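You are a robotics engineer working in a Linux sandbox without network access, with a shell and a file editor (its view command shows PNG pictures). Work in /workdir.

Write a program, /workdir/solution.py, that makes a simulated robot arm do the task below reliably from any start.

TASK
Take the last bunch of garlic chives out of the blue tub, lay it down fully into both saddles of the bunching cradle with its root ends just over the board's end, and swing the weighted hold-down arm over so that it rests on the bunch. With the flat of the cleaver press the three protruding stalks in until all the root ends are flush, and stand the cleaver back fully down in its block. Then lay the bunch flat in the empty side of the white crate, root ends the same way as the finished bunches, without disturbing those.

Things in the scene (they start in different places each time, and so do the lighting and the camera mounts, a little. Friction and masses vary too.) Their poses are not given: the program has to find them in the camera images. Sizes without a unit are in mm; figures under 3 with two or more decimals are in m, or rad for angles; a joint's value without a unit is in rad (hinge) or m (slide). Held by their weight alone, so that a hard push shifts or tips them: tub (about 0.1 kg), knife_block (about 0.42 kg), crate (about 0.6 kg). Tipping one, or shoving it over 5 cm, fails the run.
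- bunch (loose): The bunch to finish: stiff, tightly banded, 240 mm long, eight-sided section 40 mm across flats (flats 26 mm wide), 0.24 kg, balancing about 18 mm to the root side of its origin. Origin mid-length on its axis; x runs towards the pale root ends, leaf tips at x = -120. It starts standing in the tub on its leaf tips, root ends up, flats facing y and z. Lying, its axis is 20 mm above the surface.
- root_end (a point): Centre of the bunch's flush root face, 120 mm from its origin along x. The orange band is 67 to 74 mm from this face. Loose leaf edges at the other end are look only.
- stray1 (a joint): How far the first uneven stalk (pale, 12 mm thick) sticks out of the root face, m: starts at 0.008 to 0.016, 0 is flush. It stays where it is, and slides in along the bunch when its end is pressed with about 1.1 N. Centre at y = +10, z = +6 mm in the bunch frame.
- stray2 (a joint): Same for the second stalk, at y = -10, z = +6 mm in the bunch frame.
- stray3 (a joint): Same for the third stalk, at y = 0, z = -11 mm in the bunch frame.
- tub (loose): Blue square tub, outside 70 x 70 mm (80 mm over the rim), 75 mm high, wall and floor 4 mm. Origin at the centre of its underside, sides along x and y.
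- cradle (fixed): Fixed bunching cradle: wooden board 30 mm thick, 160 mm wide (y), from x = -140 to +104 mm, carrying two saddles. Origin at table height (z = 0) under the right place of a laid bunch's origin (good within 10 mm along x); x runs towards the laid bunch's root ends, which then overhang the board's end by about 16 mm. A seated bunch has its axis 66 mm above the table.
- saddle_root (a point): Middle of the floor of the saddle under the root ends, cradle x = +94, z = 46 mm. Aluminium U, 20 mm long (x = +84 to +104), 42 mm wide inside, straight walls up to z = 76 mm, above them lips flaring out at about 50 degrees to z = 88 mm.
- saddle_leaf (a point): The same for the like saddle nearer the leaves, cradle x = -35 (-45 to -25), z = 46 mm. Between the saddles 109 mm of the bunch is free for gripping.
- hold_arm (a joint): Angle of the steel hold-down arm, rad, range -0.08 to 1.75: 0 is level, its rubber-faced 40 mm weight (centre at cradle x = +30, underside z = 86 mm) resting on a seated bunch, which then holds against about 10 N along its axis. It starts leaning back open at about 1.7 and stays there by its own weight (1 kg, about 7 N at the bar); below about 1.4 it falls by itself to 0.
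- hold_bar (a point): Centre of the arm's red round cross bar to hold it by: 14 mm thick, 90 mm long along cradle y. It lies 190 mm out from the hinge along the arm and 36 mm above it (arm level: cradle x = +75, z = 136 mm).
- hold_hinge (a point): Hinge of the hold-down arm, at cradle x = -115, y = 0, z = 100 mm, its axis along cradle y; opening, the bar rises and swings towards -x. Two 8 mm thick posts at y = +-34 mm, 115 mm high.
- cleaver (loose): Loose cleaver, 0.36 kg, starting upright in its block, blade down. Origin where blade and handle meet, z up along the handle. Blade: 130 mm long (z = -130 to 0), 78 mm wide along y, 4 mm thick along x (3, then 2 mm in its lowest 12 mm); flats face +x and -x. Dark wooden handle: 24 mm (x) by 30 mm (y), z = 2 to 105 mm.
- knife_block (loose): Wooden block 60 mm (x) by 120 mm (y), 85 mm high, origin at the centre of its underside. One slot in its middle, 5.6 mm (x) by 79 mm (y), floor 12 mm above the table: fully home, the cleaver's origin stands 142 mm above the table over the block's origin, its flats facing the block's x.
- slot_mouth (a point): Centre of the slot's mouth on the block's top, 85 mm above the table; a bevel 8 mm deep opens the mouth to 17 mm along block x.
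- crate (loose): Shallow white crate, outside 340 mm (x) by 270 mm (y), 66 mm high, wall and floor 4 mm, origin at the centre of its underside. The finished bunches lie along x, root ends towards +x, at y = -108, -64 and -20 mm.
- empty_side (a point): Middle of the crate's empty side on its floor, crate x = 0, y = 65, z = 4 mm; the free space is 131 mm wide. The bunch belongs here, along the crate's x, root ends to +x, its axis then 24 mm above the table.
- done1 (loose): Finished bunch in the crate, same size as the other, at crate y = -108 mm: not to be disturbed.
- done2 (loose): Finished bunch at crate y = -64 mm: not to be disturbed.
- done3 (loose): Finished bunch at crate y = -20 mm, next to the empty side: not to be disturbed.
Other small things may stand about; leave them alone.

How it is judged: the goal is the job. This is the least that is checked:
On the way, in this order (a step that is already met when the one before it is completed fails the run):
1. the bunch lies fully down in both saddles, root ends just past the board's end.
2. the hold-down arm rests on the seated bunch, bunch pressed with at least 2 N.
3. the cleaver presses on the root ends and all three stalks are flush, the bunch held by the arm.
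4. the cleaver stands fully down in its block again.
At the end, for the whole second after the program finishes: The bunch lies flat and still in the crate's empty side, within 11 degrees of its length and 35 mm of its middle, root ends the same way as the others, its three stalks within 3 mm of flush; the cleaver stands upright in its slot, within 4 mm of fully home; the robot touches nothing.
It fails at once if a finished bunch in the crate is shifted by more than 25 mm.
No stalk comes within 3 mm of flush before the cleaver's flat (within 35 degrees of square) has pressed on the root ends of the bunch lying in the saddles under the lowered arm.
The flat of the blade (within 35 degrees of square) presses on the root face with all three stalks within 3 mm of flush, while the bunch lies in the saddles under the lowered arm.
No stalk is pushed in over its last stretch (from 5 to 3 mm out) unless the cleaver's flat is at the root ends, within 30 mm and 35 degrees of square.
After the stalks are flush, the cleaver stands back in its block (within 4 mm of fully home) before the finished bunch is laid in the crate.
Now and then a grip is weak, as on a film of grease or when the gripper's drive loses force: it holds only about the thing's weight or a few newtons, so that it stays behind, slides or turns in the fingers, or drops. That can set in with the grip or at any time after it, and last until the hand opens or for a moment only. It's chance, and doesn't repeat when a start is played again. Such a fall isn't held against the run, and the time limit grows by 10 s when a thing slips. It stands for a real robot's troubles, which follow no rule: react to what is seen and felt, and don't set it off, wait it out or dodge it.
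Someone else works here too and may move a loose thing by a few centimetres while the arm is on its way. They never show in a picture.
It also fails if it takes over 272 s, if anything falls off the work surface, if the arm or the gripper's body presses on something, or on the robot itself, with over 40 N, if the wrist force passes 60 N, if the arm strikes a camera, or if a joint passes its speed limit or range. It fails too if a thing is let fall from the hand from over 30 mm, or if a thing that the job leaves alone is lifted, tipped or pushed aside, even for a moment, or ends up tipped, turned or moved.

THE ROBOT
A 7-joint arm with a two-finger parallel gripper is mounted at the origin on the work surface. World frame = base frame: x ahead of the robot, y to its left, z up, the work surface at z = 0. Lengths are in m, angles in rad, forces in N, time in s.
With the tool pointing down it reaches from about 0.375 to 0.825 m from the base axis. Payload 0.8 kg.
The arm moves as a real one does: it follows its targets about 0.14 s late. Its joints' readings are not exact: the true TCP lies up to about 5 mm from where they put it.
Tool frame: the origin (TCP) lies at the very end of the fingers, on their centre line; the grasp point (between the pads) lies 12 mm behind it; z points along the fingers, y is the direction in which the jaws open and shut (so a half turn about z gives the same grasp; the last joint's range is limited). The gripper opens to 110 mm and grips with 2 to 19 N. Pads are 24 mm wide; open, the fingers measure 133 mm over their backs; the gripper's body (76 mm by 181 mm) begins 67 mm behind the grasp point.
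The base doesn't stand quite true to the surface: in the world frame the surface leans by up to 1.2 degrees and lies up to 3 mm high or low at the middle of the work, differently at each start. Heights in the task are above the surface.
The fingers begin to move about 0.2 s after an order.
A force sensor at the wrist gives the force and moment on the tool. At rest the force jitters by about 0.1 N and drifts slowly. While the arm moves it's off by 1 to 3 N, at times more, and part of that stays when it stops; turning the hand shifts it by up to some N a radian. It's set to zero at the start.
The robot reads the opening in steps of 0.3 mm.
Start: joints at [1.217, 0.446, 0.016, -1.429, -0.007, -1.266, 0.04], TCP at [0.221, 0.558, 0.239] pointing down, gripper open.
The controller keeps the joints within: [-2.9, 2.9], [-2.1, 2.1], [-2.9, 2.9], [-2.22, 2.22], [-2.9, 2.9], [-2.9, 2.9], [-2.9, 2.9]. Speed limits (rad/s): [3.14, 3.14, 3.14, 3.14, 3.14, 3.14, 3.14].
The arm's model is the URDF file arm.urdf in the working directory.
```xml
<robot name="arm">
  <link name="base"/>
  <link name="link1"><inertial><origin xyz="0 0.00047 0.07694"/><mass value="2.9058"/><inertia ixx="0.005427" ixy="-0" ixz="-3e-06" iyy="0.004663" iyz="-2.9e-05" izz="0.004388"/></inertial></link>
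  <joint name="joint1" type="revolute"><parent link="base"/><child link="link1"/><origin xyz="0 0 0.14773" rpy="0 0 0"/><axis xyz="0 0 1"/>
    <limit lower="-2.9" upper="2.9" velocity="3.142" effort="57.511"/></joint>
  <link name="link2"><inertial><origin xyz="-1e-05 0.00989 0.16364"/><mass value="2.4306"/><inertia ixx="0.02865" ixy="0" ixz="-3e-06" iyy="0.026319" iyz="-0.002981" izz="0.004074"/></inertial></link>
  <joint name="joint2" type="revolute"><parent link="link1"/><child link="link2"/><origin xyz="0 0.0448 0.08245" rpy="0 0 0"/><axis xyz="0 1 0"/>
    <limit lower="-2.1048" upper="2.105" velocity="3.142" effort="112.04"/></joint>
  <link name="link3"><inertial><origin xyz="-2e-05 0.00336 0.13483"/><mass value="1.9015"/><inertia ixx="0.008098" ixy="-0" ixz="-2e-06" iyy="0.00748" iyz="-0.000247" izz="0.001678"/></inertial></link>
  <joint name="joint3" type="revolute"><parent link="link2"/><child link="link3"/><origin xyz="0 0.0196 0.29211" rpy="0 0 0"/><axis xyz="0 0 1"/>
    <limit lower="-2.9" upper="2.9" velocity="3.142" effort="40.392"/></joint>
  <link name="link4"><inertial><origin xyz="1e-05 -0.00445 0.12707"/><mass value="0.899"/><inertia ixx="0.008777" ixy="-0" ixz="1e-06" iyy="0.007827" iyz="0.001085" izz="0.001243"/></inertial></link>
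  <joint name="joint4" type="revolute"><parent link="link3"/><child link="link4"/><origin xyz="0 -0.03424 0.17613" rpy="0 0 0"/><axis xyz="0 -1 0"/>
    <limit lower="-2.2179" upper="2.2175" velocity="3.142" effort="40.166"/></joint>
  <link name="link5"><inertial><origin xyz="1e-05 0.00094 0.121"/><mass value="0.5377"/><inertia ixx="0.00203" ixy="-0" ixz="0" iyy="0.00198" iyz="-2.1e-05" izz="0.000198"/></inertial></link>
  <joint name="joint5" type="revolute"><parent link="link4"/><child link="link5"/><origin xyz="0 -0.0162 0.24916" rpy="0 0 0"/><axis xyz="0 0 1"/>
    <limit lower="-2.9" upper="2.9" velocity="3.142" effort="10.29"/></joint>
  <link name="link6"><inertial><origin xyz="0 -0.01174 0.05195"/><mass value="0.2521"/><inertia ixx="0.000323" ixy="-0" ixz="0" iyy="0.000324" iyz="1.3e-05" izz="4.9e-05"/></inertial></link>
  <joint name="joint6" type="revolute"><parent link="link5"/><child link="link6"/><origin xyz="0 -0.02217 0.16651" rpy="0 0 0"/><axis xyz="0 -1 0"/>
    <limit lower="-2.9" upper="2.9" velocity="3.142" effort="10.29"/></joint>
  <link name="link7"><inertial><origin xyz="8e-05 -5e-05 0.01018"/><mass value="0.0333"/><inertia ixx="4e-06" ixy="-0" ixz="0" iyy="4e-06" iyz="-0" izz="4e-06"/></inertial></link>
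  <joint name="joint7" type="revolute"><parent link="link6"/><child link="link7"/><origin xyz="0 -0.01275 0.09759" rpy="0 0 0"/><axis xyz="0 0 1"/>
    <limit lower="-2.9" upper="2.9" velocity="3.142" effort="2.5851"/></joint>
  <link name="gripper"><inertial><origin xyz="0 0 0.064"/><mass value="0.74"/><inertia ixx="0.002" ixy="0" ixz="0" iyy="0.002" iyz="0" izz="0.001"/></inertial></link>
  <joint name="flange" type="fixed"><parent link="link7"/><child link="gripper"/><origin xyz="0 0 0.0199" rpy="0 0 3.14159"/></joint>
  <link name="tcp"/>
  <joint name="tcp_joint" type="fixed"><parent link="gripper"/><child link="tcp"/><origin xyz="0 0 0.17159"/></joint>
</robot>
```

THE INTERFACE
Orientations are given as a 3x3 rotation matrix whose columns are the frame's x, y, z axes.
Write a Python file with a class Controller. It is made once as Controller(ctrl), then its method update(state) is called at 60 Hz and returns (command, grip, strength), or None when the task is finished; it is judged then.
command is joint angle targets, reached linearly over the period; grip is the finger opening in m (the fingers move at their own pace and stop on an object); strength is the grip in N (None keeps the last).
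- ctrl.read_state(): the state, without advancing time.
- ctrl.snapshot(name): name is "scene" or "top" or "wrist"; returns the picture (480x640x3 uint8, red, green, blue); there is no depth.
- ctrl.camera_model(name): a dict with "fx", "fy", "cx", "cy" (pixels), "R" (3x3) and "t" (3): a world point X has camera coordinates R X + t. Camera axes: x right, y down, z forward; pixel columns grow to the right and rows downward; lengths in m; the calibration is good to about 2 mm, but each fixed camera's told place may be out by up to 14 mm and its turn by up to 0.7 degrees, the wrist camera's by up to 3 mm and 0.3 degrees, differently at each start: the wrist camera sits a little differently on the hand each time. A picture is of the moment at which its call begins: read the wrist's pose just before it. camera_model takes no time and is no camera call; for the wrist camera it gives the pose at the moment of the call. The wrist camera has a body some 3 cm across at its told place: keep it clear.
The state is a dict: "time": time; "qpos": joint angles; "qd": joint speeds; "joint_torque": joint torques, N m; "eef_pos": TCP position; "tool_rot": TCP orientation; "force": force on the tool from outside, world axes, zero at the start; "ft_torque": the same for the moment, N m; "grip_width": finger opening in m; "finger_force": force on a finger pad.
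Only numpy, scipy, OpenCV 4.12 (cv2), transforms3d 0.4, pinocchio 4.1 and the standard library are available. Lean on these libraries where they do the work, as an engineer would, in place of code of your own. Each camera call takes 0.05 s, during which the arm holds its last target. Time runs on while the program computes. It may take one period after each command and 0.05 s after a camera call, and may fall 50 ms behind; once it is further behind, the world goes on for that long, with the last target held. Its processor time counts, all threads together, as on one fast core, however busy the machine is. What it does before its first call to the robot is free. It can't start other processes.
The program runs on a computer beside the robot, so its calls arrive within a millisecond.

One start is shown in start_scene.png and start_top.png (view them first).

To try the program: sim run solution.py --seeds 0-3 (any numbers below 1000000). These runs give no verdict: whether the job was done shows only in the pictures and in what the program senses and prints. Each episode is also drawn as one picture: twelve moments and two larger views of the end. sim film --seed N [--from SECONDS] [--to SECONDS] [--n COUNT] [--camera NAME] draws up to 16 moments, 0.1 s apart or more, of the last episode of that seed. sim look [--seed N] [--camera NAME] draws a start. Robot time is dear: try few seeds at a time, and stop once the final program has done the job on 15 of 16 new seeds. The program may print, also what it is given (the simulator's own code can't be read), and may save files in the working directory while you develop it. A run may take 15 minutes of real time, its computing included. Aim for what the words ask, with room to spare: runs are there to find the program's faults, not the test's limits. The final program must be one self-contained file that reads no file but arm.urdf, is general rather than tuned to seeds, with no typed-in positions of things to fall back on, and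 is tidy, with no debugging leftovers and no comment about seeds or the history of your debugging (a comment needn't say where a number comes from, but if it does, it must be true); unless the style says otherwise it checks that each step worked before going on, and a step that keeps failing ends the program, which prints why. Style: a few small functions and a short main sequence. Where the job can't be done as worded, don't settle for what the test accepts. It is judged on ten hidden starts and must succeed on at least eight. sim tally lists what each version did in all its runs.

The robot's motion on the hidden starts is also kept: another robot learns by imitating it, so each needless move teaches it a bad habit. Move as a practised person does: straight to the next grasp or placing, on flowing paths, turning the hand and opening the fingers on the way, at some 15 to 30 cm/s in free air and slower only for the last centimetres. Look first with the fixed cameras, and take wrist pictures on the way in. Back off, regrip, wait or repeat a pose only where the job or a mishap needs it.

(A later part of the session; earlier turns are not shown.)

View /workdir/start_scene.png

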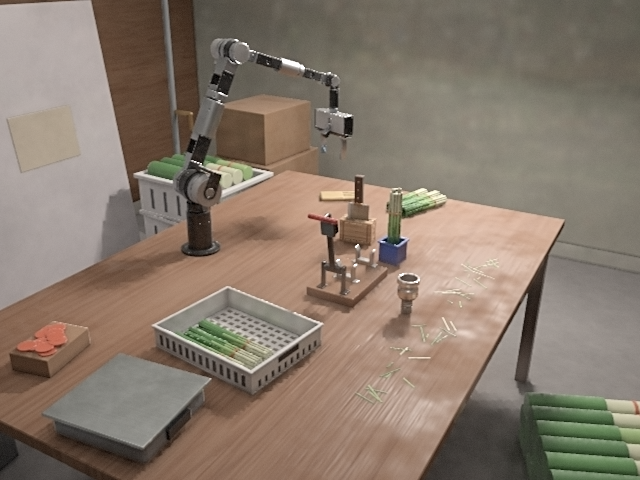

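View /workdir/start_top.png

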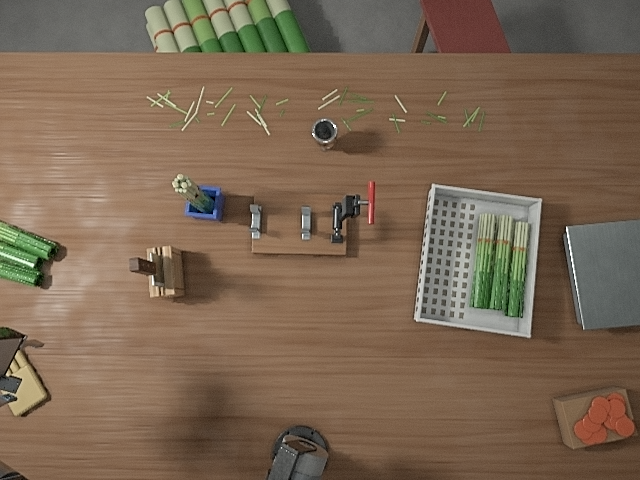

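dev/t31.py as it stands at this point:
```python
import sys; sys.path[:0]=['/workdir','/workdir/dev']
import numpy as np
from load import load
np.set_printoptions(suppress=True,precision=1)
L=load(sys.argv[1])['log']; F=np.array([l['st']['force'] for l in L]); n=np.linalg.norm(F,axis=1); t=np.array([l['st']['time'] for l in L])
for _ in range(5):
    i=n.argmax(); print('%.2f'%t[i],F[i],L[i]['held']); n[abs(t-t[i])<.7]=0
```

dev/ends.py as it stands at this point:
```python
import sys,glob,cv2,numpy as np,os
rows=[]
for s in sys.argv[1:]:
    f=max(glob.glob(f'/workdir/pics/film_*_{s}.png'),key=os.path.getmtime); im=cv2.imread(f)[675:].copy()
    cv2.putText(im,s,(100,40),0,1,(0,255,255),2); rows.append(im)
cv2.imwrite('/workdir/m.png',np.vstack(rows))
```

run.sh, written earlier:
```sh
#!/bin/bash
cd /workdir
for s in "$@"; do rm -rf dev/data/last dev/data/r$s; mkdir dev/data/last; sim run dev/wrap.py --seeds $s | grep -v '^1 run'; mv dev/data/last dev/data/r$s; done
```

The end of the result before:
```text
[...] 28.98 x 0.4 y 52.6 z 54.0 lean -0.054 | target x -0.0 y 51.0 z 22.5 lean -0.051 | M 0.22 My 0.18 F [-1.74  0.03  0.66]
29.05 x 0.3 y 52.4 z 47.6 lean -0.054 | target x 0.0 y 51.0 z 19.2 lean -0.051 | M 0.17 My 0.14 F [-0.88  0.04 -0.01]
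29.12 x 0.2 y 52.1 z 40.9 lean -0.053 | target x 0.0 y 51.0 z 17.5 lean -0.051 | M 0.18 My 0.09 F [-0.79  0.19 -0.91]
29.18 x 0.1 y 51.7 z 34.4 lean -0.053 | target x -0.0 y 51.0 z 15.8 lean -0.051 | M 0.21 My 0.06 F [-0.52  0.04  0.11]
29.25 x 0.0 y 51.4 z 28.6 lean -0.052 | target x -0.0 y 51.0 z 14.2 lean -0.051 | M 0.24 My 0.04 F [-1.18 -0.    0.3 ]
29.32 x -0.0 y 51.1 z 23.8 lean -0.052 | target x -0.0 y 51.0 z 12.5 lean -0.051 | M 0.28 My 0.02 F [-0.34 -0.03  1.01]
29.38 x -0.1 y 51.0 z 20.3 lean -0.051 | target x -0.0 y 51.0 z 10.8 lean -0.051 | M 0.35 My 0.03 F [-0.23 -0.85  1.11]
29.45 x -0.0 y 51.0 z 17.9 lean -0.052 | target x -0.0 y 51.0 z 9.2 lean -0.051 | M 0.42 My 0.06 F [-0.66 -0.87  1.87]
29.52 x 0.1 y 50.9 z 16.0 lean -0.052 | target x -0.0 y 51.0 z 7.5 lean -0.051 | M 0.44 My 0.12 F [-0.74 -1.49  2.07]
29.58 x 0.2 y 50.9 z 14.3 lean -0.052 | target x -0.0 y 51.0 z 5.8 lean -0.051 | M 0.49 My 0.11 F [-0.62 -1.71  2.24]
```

```bash
cd /workdir && echo '{"faults":[["cleaver",4.9,60,2.5,false]],"stop":38}' > dev/cfg.json; dev/run.sh 2006;  python3 dev/an.py 2006 fits 23 42 | grep -E 'knife|cleaver'; python3 dev/t31.py 2006; echo '{}' > dev/cfg.json
```

```text
seed 2006: ran (39.31 s, 0.91 s of it while the program computed)
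  peaks (forces smoothed over 0.04 s; joint_speed as a share of its limit): {'wrist_N': 10.61, 'joint_speed': 0.53}
  printed:
    [24.0] FAULT cleaver 2.5
    [26.6] stand_cleaver: the blade does not go down into the slot
seed 2006 drawn, picture: /workdir/pics/film_72_2006.png
23.9 p35 cleaver  q=0.46 [614.2 129.9 137.9   0.1  -0.5  88.3] [-1.   1.9 -0.   0.4 -0.  -0.9]
24.0 p35 knife bl q=0.38 [450.1 346.1  -4.9   0.1   0.  101.6] [ 3.7  3.9 -0.4  0.   0.  -1.4]
24.2 p36 cleaver  q=0.46 [613.  136.6 145.1   0.4   0.1  88.2] [-1.1  2.  -0.   0.1  0.1 -0.9]
24.2 p36 knife bl q=0.41 [450.  346.4  -5.8   0.1  -0.  101.4] [ 3.7  4.2 -1.4  0.1  0.1 -1.6]
24.5 p37 cleaver  q=0.45 [607.9 148.7 209.8   0.5   0.   88.9] [-1.   2.1 -0.   0.1  0.1 -1. ]
24.6 p37 knife bl q=0.48 [450.1 345.8  -6.1   0.   -0.1 101.7] [ 3.8  3.6 -1.7  0.1  0.  -1.3]
24.9 p38 cleaver  q=0.47 [565.4 209.6 263.3   2.7   0.3  92.9] [-1.1  2.3  0.   0.1 -0.1 -1.2]
25.0 p38 knife bl q=0.48 [450.7 345.5  -6.5   0.1  -0.  101.9] [ 4.4  3.3 -2.   0.1  0.  -1.1]
25.3 p39 cleaver  q=0.50 [504.7 292.7 272.3   6.1   0.4  98.2] [-0.9  2.3  0.1  0.2  0.1 -1.5]
25.4 p39 knife bl q=0.47 [451.9 345.3  -6.7   0.1   0.  101.8] [ 5.5  3.1 -2.2  0.1  0.  -1.2]
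25.7 p40 cleaver  q=0.53 [468.4 347.8 251.9   7.4   0.  101.9] [-1.5  1.8 -0.2 -0.1  0.1 -2.6]
25.8 p40 knife bl q=0.45 [452.5 345.2  -5.9   0.1   0.  101.8] [ 6.1  3.  -1.5  0.   0.  -1.2]
25.8 p41 knife bl q=0.46 [452.5 345.2  -6.    0.1   0.  101.8] [ 6.2  3.  -1.5  0.   0.  -1.2]
27.6 p42 cleaver  q=0.50 [466.8 348.4 274.3   7.9   0.2 101.9] [-1.3  3.8 -0.1 -0.3  0.  -4. ]
27.7 p42 knife bl q=0.47 [452.7 345.4  -6.1   0.    0.1 101.8] [ 6.3  3.1 -1.7  0.   0.  -1.2]
27.9 p43 cleaver  q=0.48 [466.7 348.3 297.9   7.1   0.2 101.8] [-1.8  3.8 -0.1 -0.3  0.1 -4.8]
28.0 p43 knife bl q=0.46 [452.6 345.4  -6.    0.    0.1 101.7] [ 6.2  3.2 -1.5  0.   0.  -1.3]
28.3 p44 cleaver  q=0.51 [460.6 349.4 320.1   2.9  -0.4 101.6] [-2.2  3.  -0.1 -0.1  0.3 -5.8]
28.3 p44 knife bl q=0.48 [452.3 345.4  -6.    0.1   0.1 101.8] [ 5.9  3.1 -1.6  0.   0.  -1.2]
28.7 p45 cleaver  q=0.53 [445.4 346.4 268.1   0.2  -0.3 101.7] [-2.1  2.6 -0.1 -0.1  0.3 -5.8]
28.7 p45 knife bl q=0.48 [452.6 345.3  -6.3   0.1   0.1 101.8] [ 6.2  3.  -1.8  0.   0.  -1.2]
28.9 p46 knife bl q=0.48 [452.7 345.3  -6.1   0.    0.1 101.9] [ 6.4  3.  -1.7  0.   0.  -1.1]
34.3 p47 knife bl q=0.49 [455.1 345.7  -7.2  -0.2   0.5 101.8] [ 8.7  3.4 -2.7 -0.4 -0.4 -1.2]
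34.4 p47 cleaver  q=0.50 [454.  346.8 133.9  -0.4   0.5 101.8] [-0.  -0.  -0.9 -0.2  0.   0.1]
14.26 [  6.4  -2.2 -10.2] hold-down arm
13.26 [-0.6 -5.9  9.4] hold-down arm
37.79 [ 6.7  0.9 -7.3] hold-down arm
34.06 [-3.2 -2.7  7.5] None
9.32 [-1.4  1.2  7.7] bunch
```

```bash
cd /workdir && md5sum solution.py; cp solution.py dev/v6.py; sim run solution.py --seeds 2008-2011 2>&1 | grep -v drawn; sim tally | tail -1; python3 dev/ends.py 2008 2009 2010 2011
```

View /workdir/m.png

```text
cd5e7c6058a89642d9d15e61fff240b2  solution.py
seed 2008: ran (46.07 s, 0.85 s of it while the program computed)
  peaks (forces smoothed over 0.04 s; joint_speed as a share of its limit): {'wrist_N': 12.16, 'joint_speed': 0.59}
  printed:
    Done.
seed 2009: ran (45.53 s, 0.82 s of it while the program computed)
  peaks (forces smoothed over 0.04 s; joint_speed as a share of its limit): {'wrist_N': 14.22, 'joint_speed': 0.55}
  printed:
    Done.
seed 2010: ran (45.89 s, 0.91 s of it while the program computed)
  peaks (forces smoothed over 0.04 s; joint_speed as a share of its limit): {'wrist_N': 15.35, 'joint_speed': 0.66}
  printed:
    press_stalks: the grip on the cleaver is weak
    Done.
seed 2011: ran (43.61 s, 0.89 s of it while the program computed)
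  peaks (forces smoothed over 0.04 s; joint_speed as a share of its limit): {'wrist_N': 15.88, 'joint_speed': 0.64}
  printed:
    Done.
4 run
version 14, solution.py as it stands: 4 runs, on seeds 2008-2011; peak wrist force 16 N, highest fall 2 mm, largest shift of a thing to be left alone 0 mm
```

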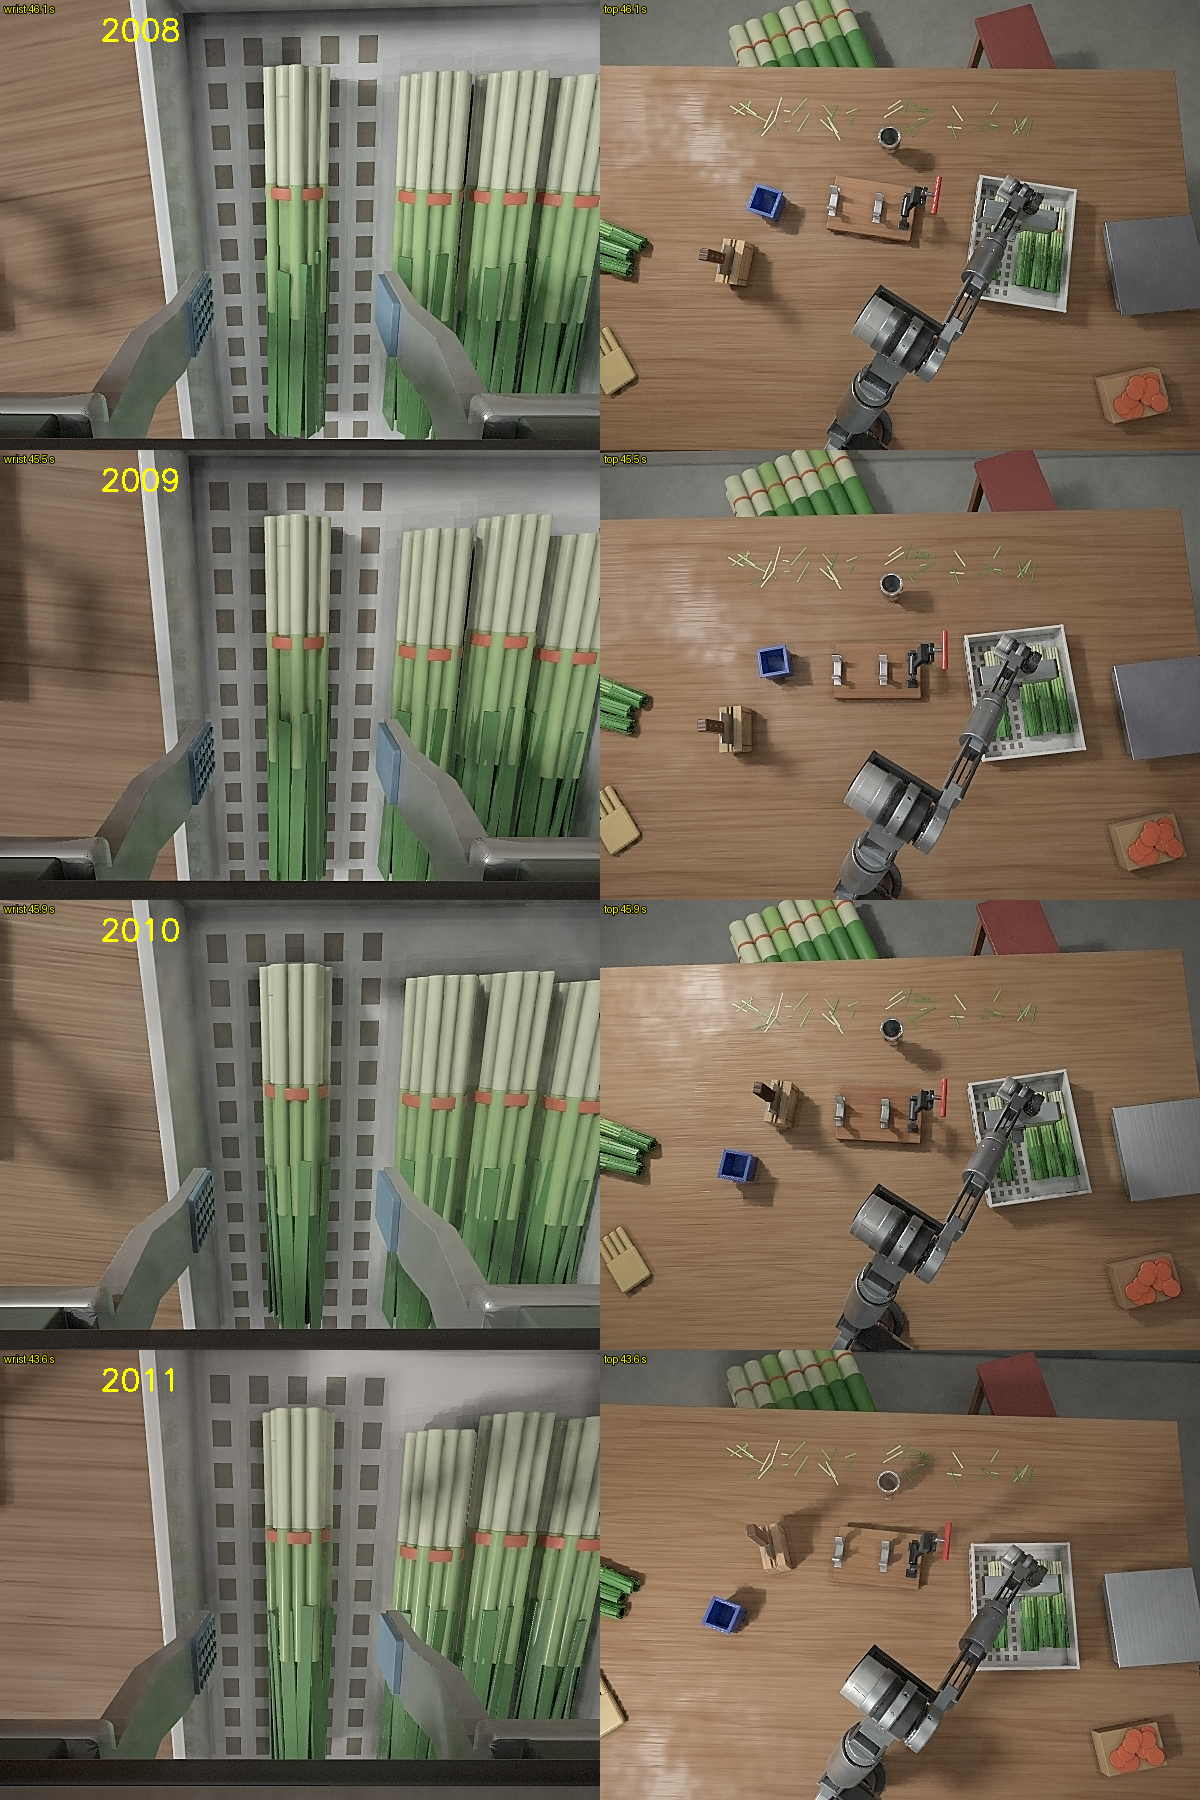

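```bash
cd /workdir && sim run solution.py --seeds 2012-2015 2>&1 | grep -v drawn; sim tally | tail -1; python3 dev/ends.py 2012 2013 2014 2015
```

View /workdir/m.png

```text
seed 2012: ran (45.07 s, 0.92 s of it while the program computed)
  peaks (forces smoothed over 0.04 s; joint_speed as a share of its limit): {'wrist_N': 11.16, 'joint_speed': 0.69}
  printed:
    Done.
seed 2013: ran (45.25 s, 0.88 s of it while the program computed)
  peaks (forces smoothed over 0.04 s; joint_speed as a share of its limit): {'wrist_N': 14.41, 'joint_speed': 0.56}
  printed:
    lay_in_crate: the grip on the bunch is weak
    Done.
seed 2014: ran (43.62 s, 0.83 s of it while the program computed)
  peaks (forces smoothed over 0.04 s; joint_speed as a share of its limit): {'wrist_N': 13.33, 'joint_speed': 0.59}
  printed:
    Done.
seed 2015: ran (45.36 s, 0.84 s of it while the program computed)
  peaks (forces smoothed over 0.04 s; joint_speed as a share of its limit): {'wrist_N': 17.82, 'joint_speed': 0.6}
  printed:
    Done.
4 run
version 14, solution.py as it stands: 8 runs, on seeds 2008-2015; peak wrist force 18 N, highest fall 2 mm, largest shift of a thing to be left alone 0 mm
```

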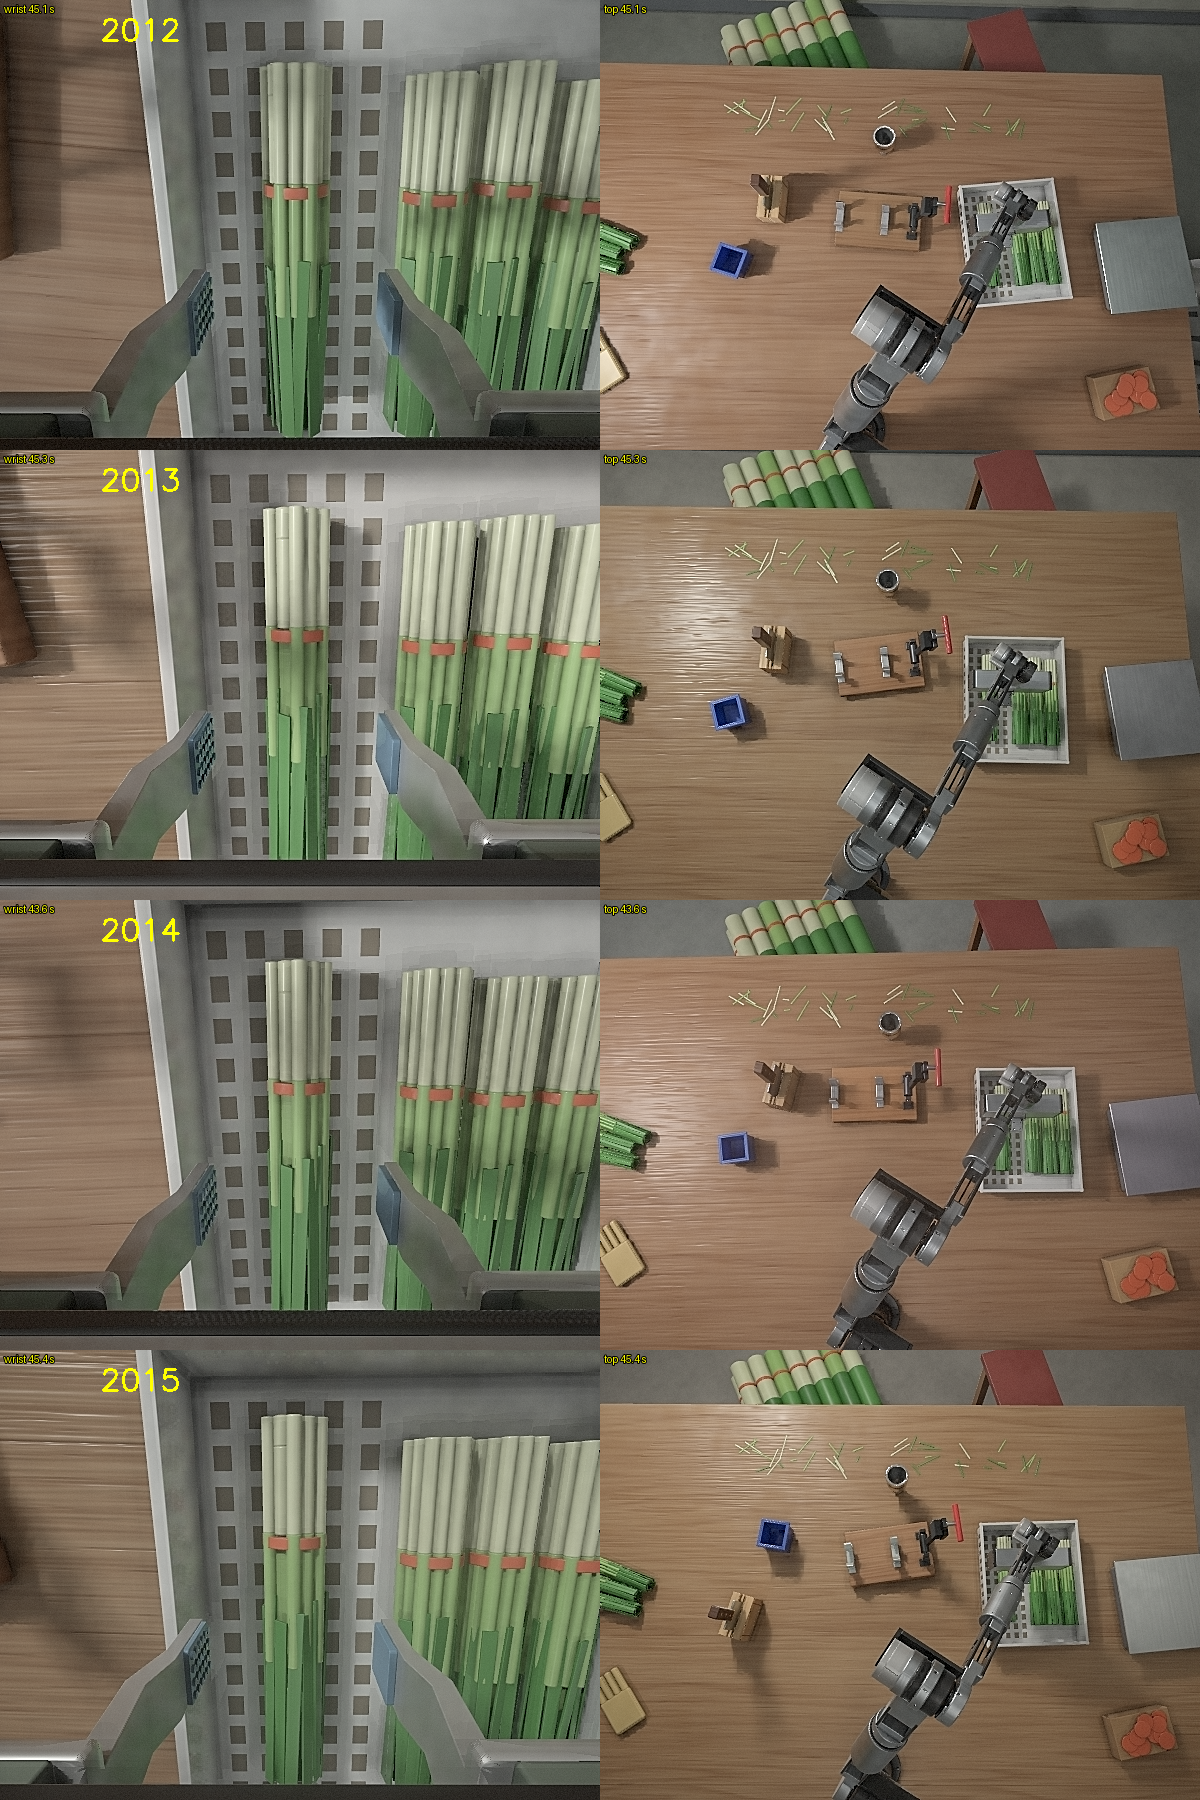

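```bash
cd /workdir && md5sum solution.py; sim run solution.py --seeds 2016-2019 2>&1 | grep -v drawn; sim tally | tail -1; python3 dev/ends.py 2016 2017 2018 2019
```

View /workdir/m.png

```text
cd5e7c6058a89642d9d15e61fff240b2  solution.py
seed 2016: ran (44.32 s, 0.95 s of it while the program computed)
  peaks (forces smoothed over 0.04 s; joint_speed as a share of its limit): {'wrist_N': 13.45, 'joint_speed': 0.58}
  printed:
    Done.
seed 2017: ran (43.71 s, 0.94 s of it while the program computed)
  peaks (forces smoothed over 0.04 s; joint_speed as a share of its limit): {'wrist_N': 13.2, 'joint_speed': 0.66}
  printed:
    Done.
seed 2018: ran (44.39 s, 0.78 s of it while the program computed)
  peaks (forces smoothed over 0.04 s; joint_speed as a share of its limit): {'wrist_N': 14.14, 'joint_speed': 0.67}
  printed:
    Done.
seed 2019: ran (45.08 s, 0.93 s of it while the program computed)
  peaks (forces smoothed over 0.04 s; joint_speed as a share of its limit): {'wrist_N': 11.06, 'joint_speed': 0.57}
  printed:
    Done.
4 run
version 14, solution.py as it stands: 12 runs, on seeds 2008-2019; peak wrist force 18 N, highest fall 2 mm, largest shift of a thing to be left alone 1 mm
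```

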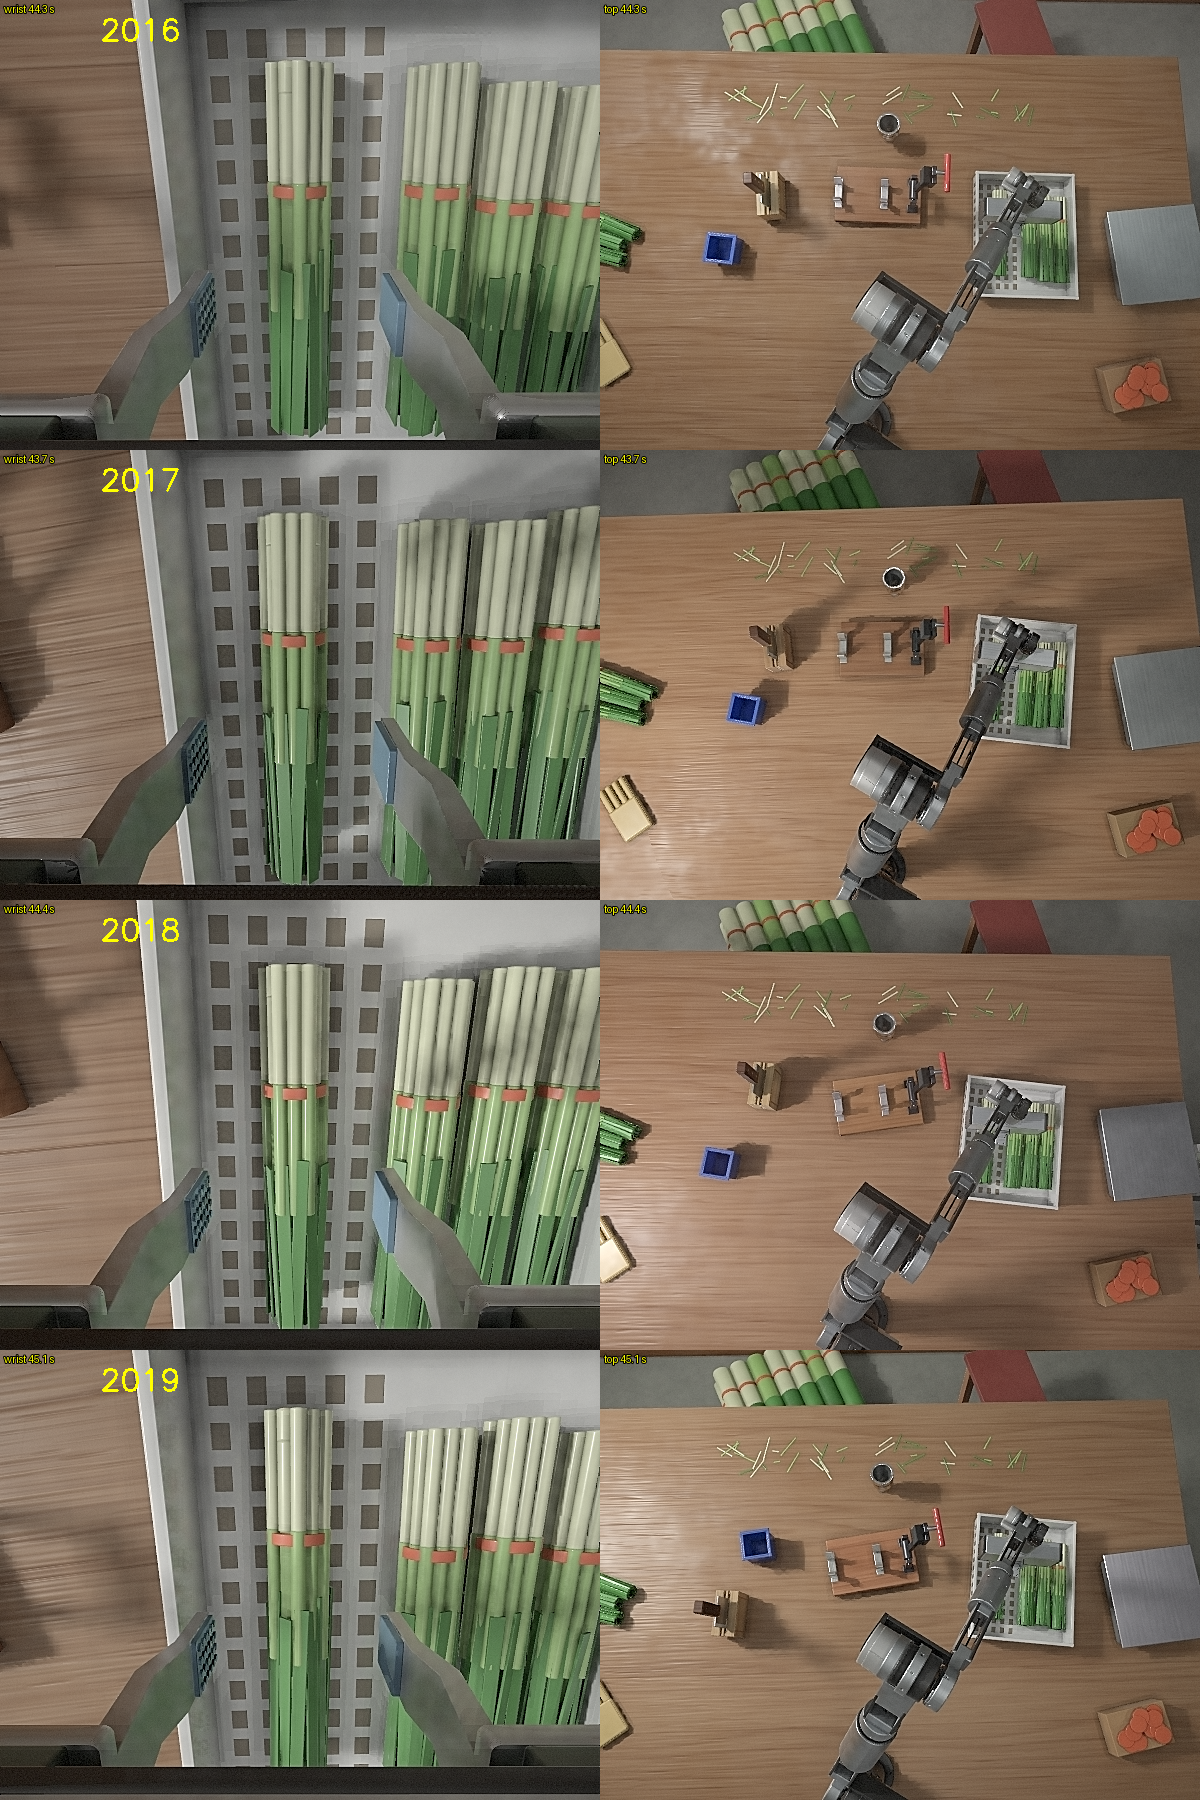

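```bash
cd /workdir && sim run solution.py --seeds 2020-2023 2>&1 | grep -v drawn; sim tally | tail -6; python3 dev/ends.py 2020 2021 2022 2023
```

View /workdir/m.png

```text
seed 2020: ran (45.3 s, 0.82 s of it while the program computed)
  peaks (forces smoothed over 0.04 s; joint_speed as a share of its limit): {'wrist_N': 15.8, 'joint_speed': 0.56}
  printed:
    Done.
seed 2021: ran (45.83 s, 0.87 s of it while the program computed)
  peaks (forces smoothed over 0.04 s; joint_speed as a share of its limit): {'wrist_N': 14.15, 'joint_speed': 0.63}
  printed:
    Done.
seed 2022: ran (50.34 s, 0.79 s of it while the program computed)
  peaks (forces smoothed over 0.04 s; joint_speed as a share of its limit): {'wrist_N': 15.4, 'joint_speed': 0.54}
  printed:
    stand_cleaver: the blade's corner missed the slot
    Done.
seed 2023: ran (52.12 s, 0.78 s of it while the program computed)
  peaks (forces smoothed over 0.04 s; joint_speed as a share of its limit): {'wrist_N': 12.99, 'joint_speed': 0.56}
  printed:
    stand_cleaver: the blade does not go down into the slot
    Done.
4 run
version 9, dev/wrap.py: 16 runs, on seeds 9-13,1000-1002,2000,2005; peak wrist force 21 N, highest fall 95 mm, largest shift of a thing to be left alone 1 mm
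version 10, solution.py: 4 runs, on seeds 1000-1003; peak wrist force 14 N, highest fall 1 mm, largest shift of a thing to be left alone 31 mm
version 11, solution.py: 4 runs, on seeds 2000-2003; peak wrist force 14 N, highest fall 1 mm, largest shift of a thing to be left alone 1 mm
version 12, solution.py: 4 runs, on seeds 2004-2007; peak wrist force 15 N, highest fall 1 mm, largest shift of a thing to be left alone 0 mm
version 13, dev/wrap.py: 2 runs, on seeds 1002,2006; peak wrist force 11 N, highest fall 0 mm, largest shift of a thing to be left alone 0 mm
version 14, solution.py as it stands: 16 runs, on seeds 2008-2023; peak wrist force 18 N, highest fall 2 mm, largest shift of a thing to be left alone 1 mm
```

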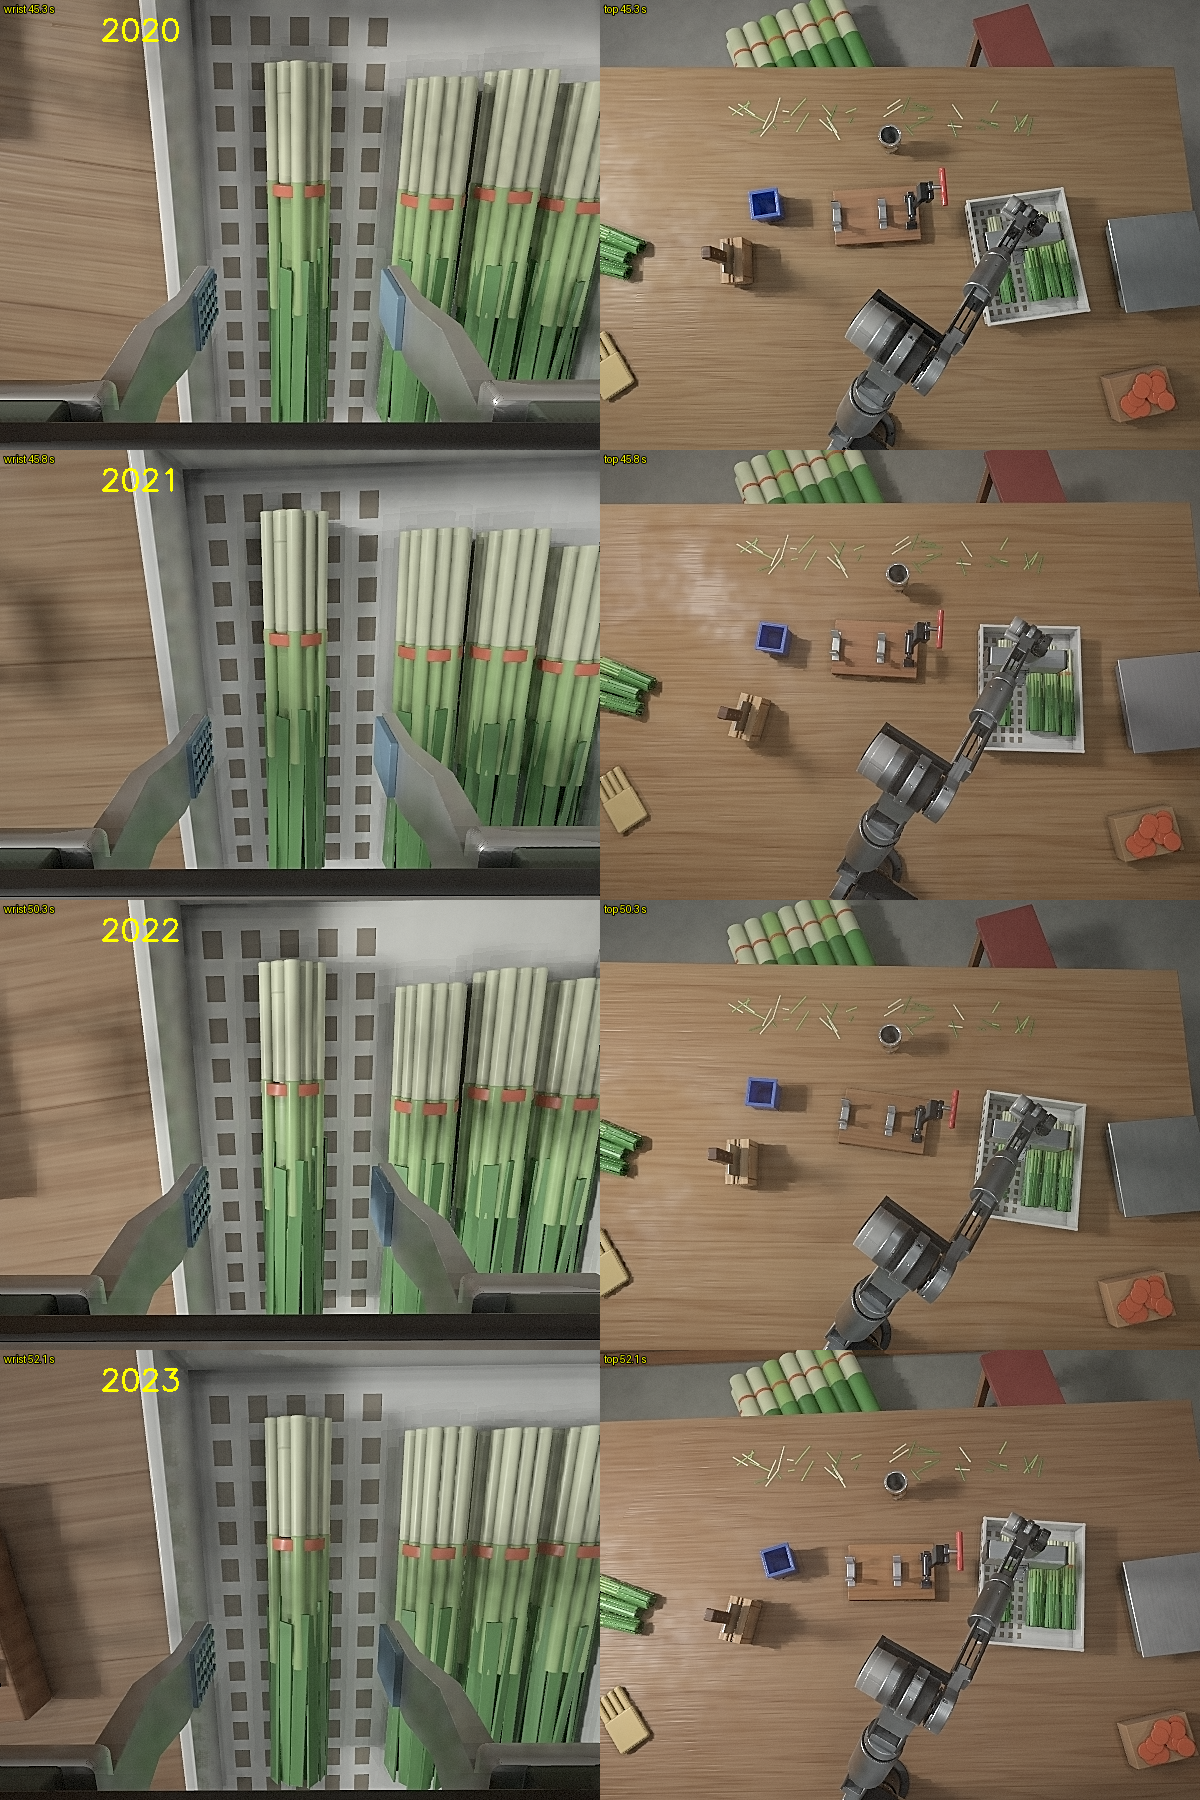

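```bash
cd /workdir && a=$(sim film --seed 2022 --from 24.5 --to 35 --n 16 --camera wrist | sed 's/picture: //'); b=$(sim film --seed 2023 --from 25 --to 37 --n 16 --camera wrist | sed 's/picture: //'); python3 -c "
import cv2,numpy as np,sys
cv2.imwrite('/workdir/m.png',np.vstack([cv2.imread(p) for p in sys.argv[1:]]))" $a $b; md5sum solution.py; wc -l solution.py; grep -nE 'print\(|open\(|seed|debug|TODO|^import|^from' solution.py
```

View /workdir/m.png

```text
cd5e7c6058a89642d9d15e61fff240b2  solution.py
1254 solution.py
7:from collections import deque
8:from functools import partial
9:from itertools import product
11:import cv2
12:import numpy as np
13:import pinocchio as pin
14:from numpy.linalg import inv, norm
15:from scipy.interpolate import BSpline
16:from scipy.spatial.transform import Rotation
808:            print("Done.")
810:            print("Giving up:", why)
822:                print(last)
```

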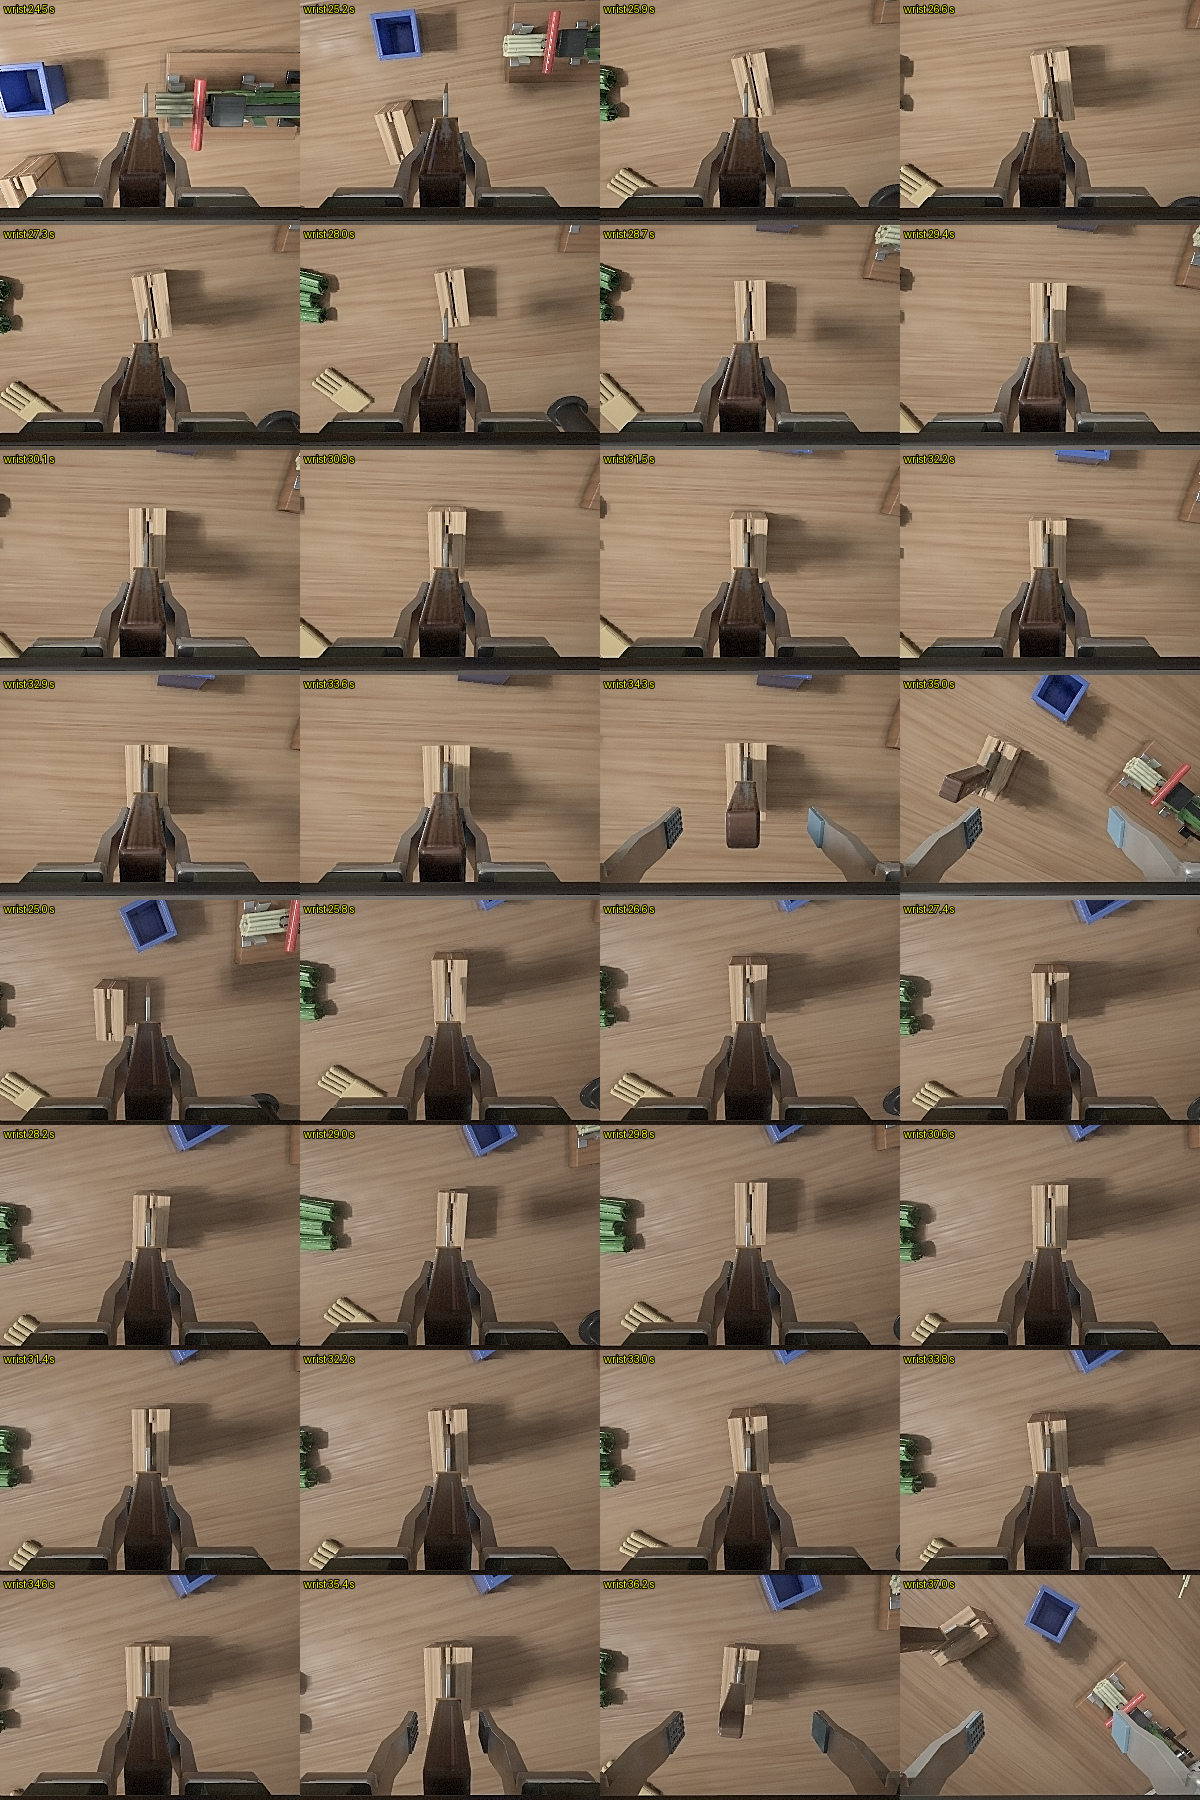

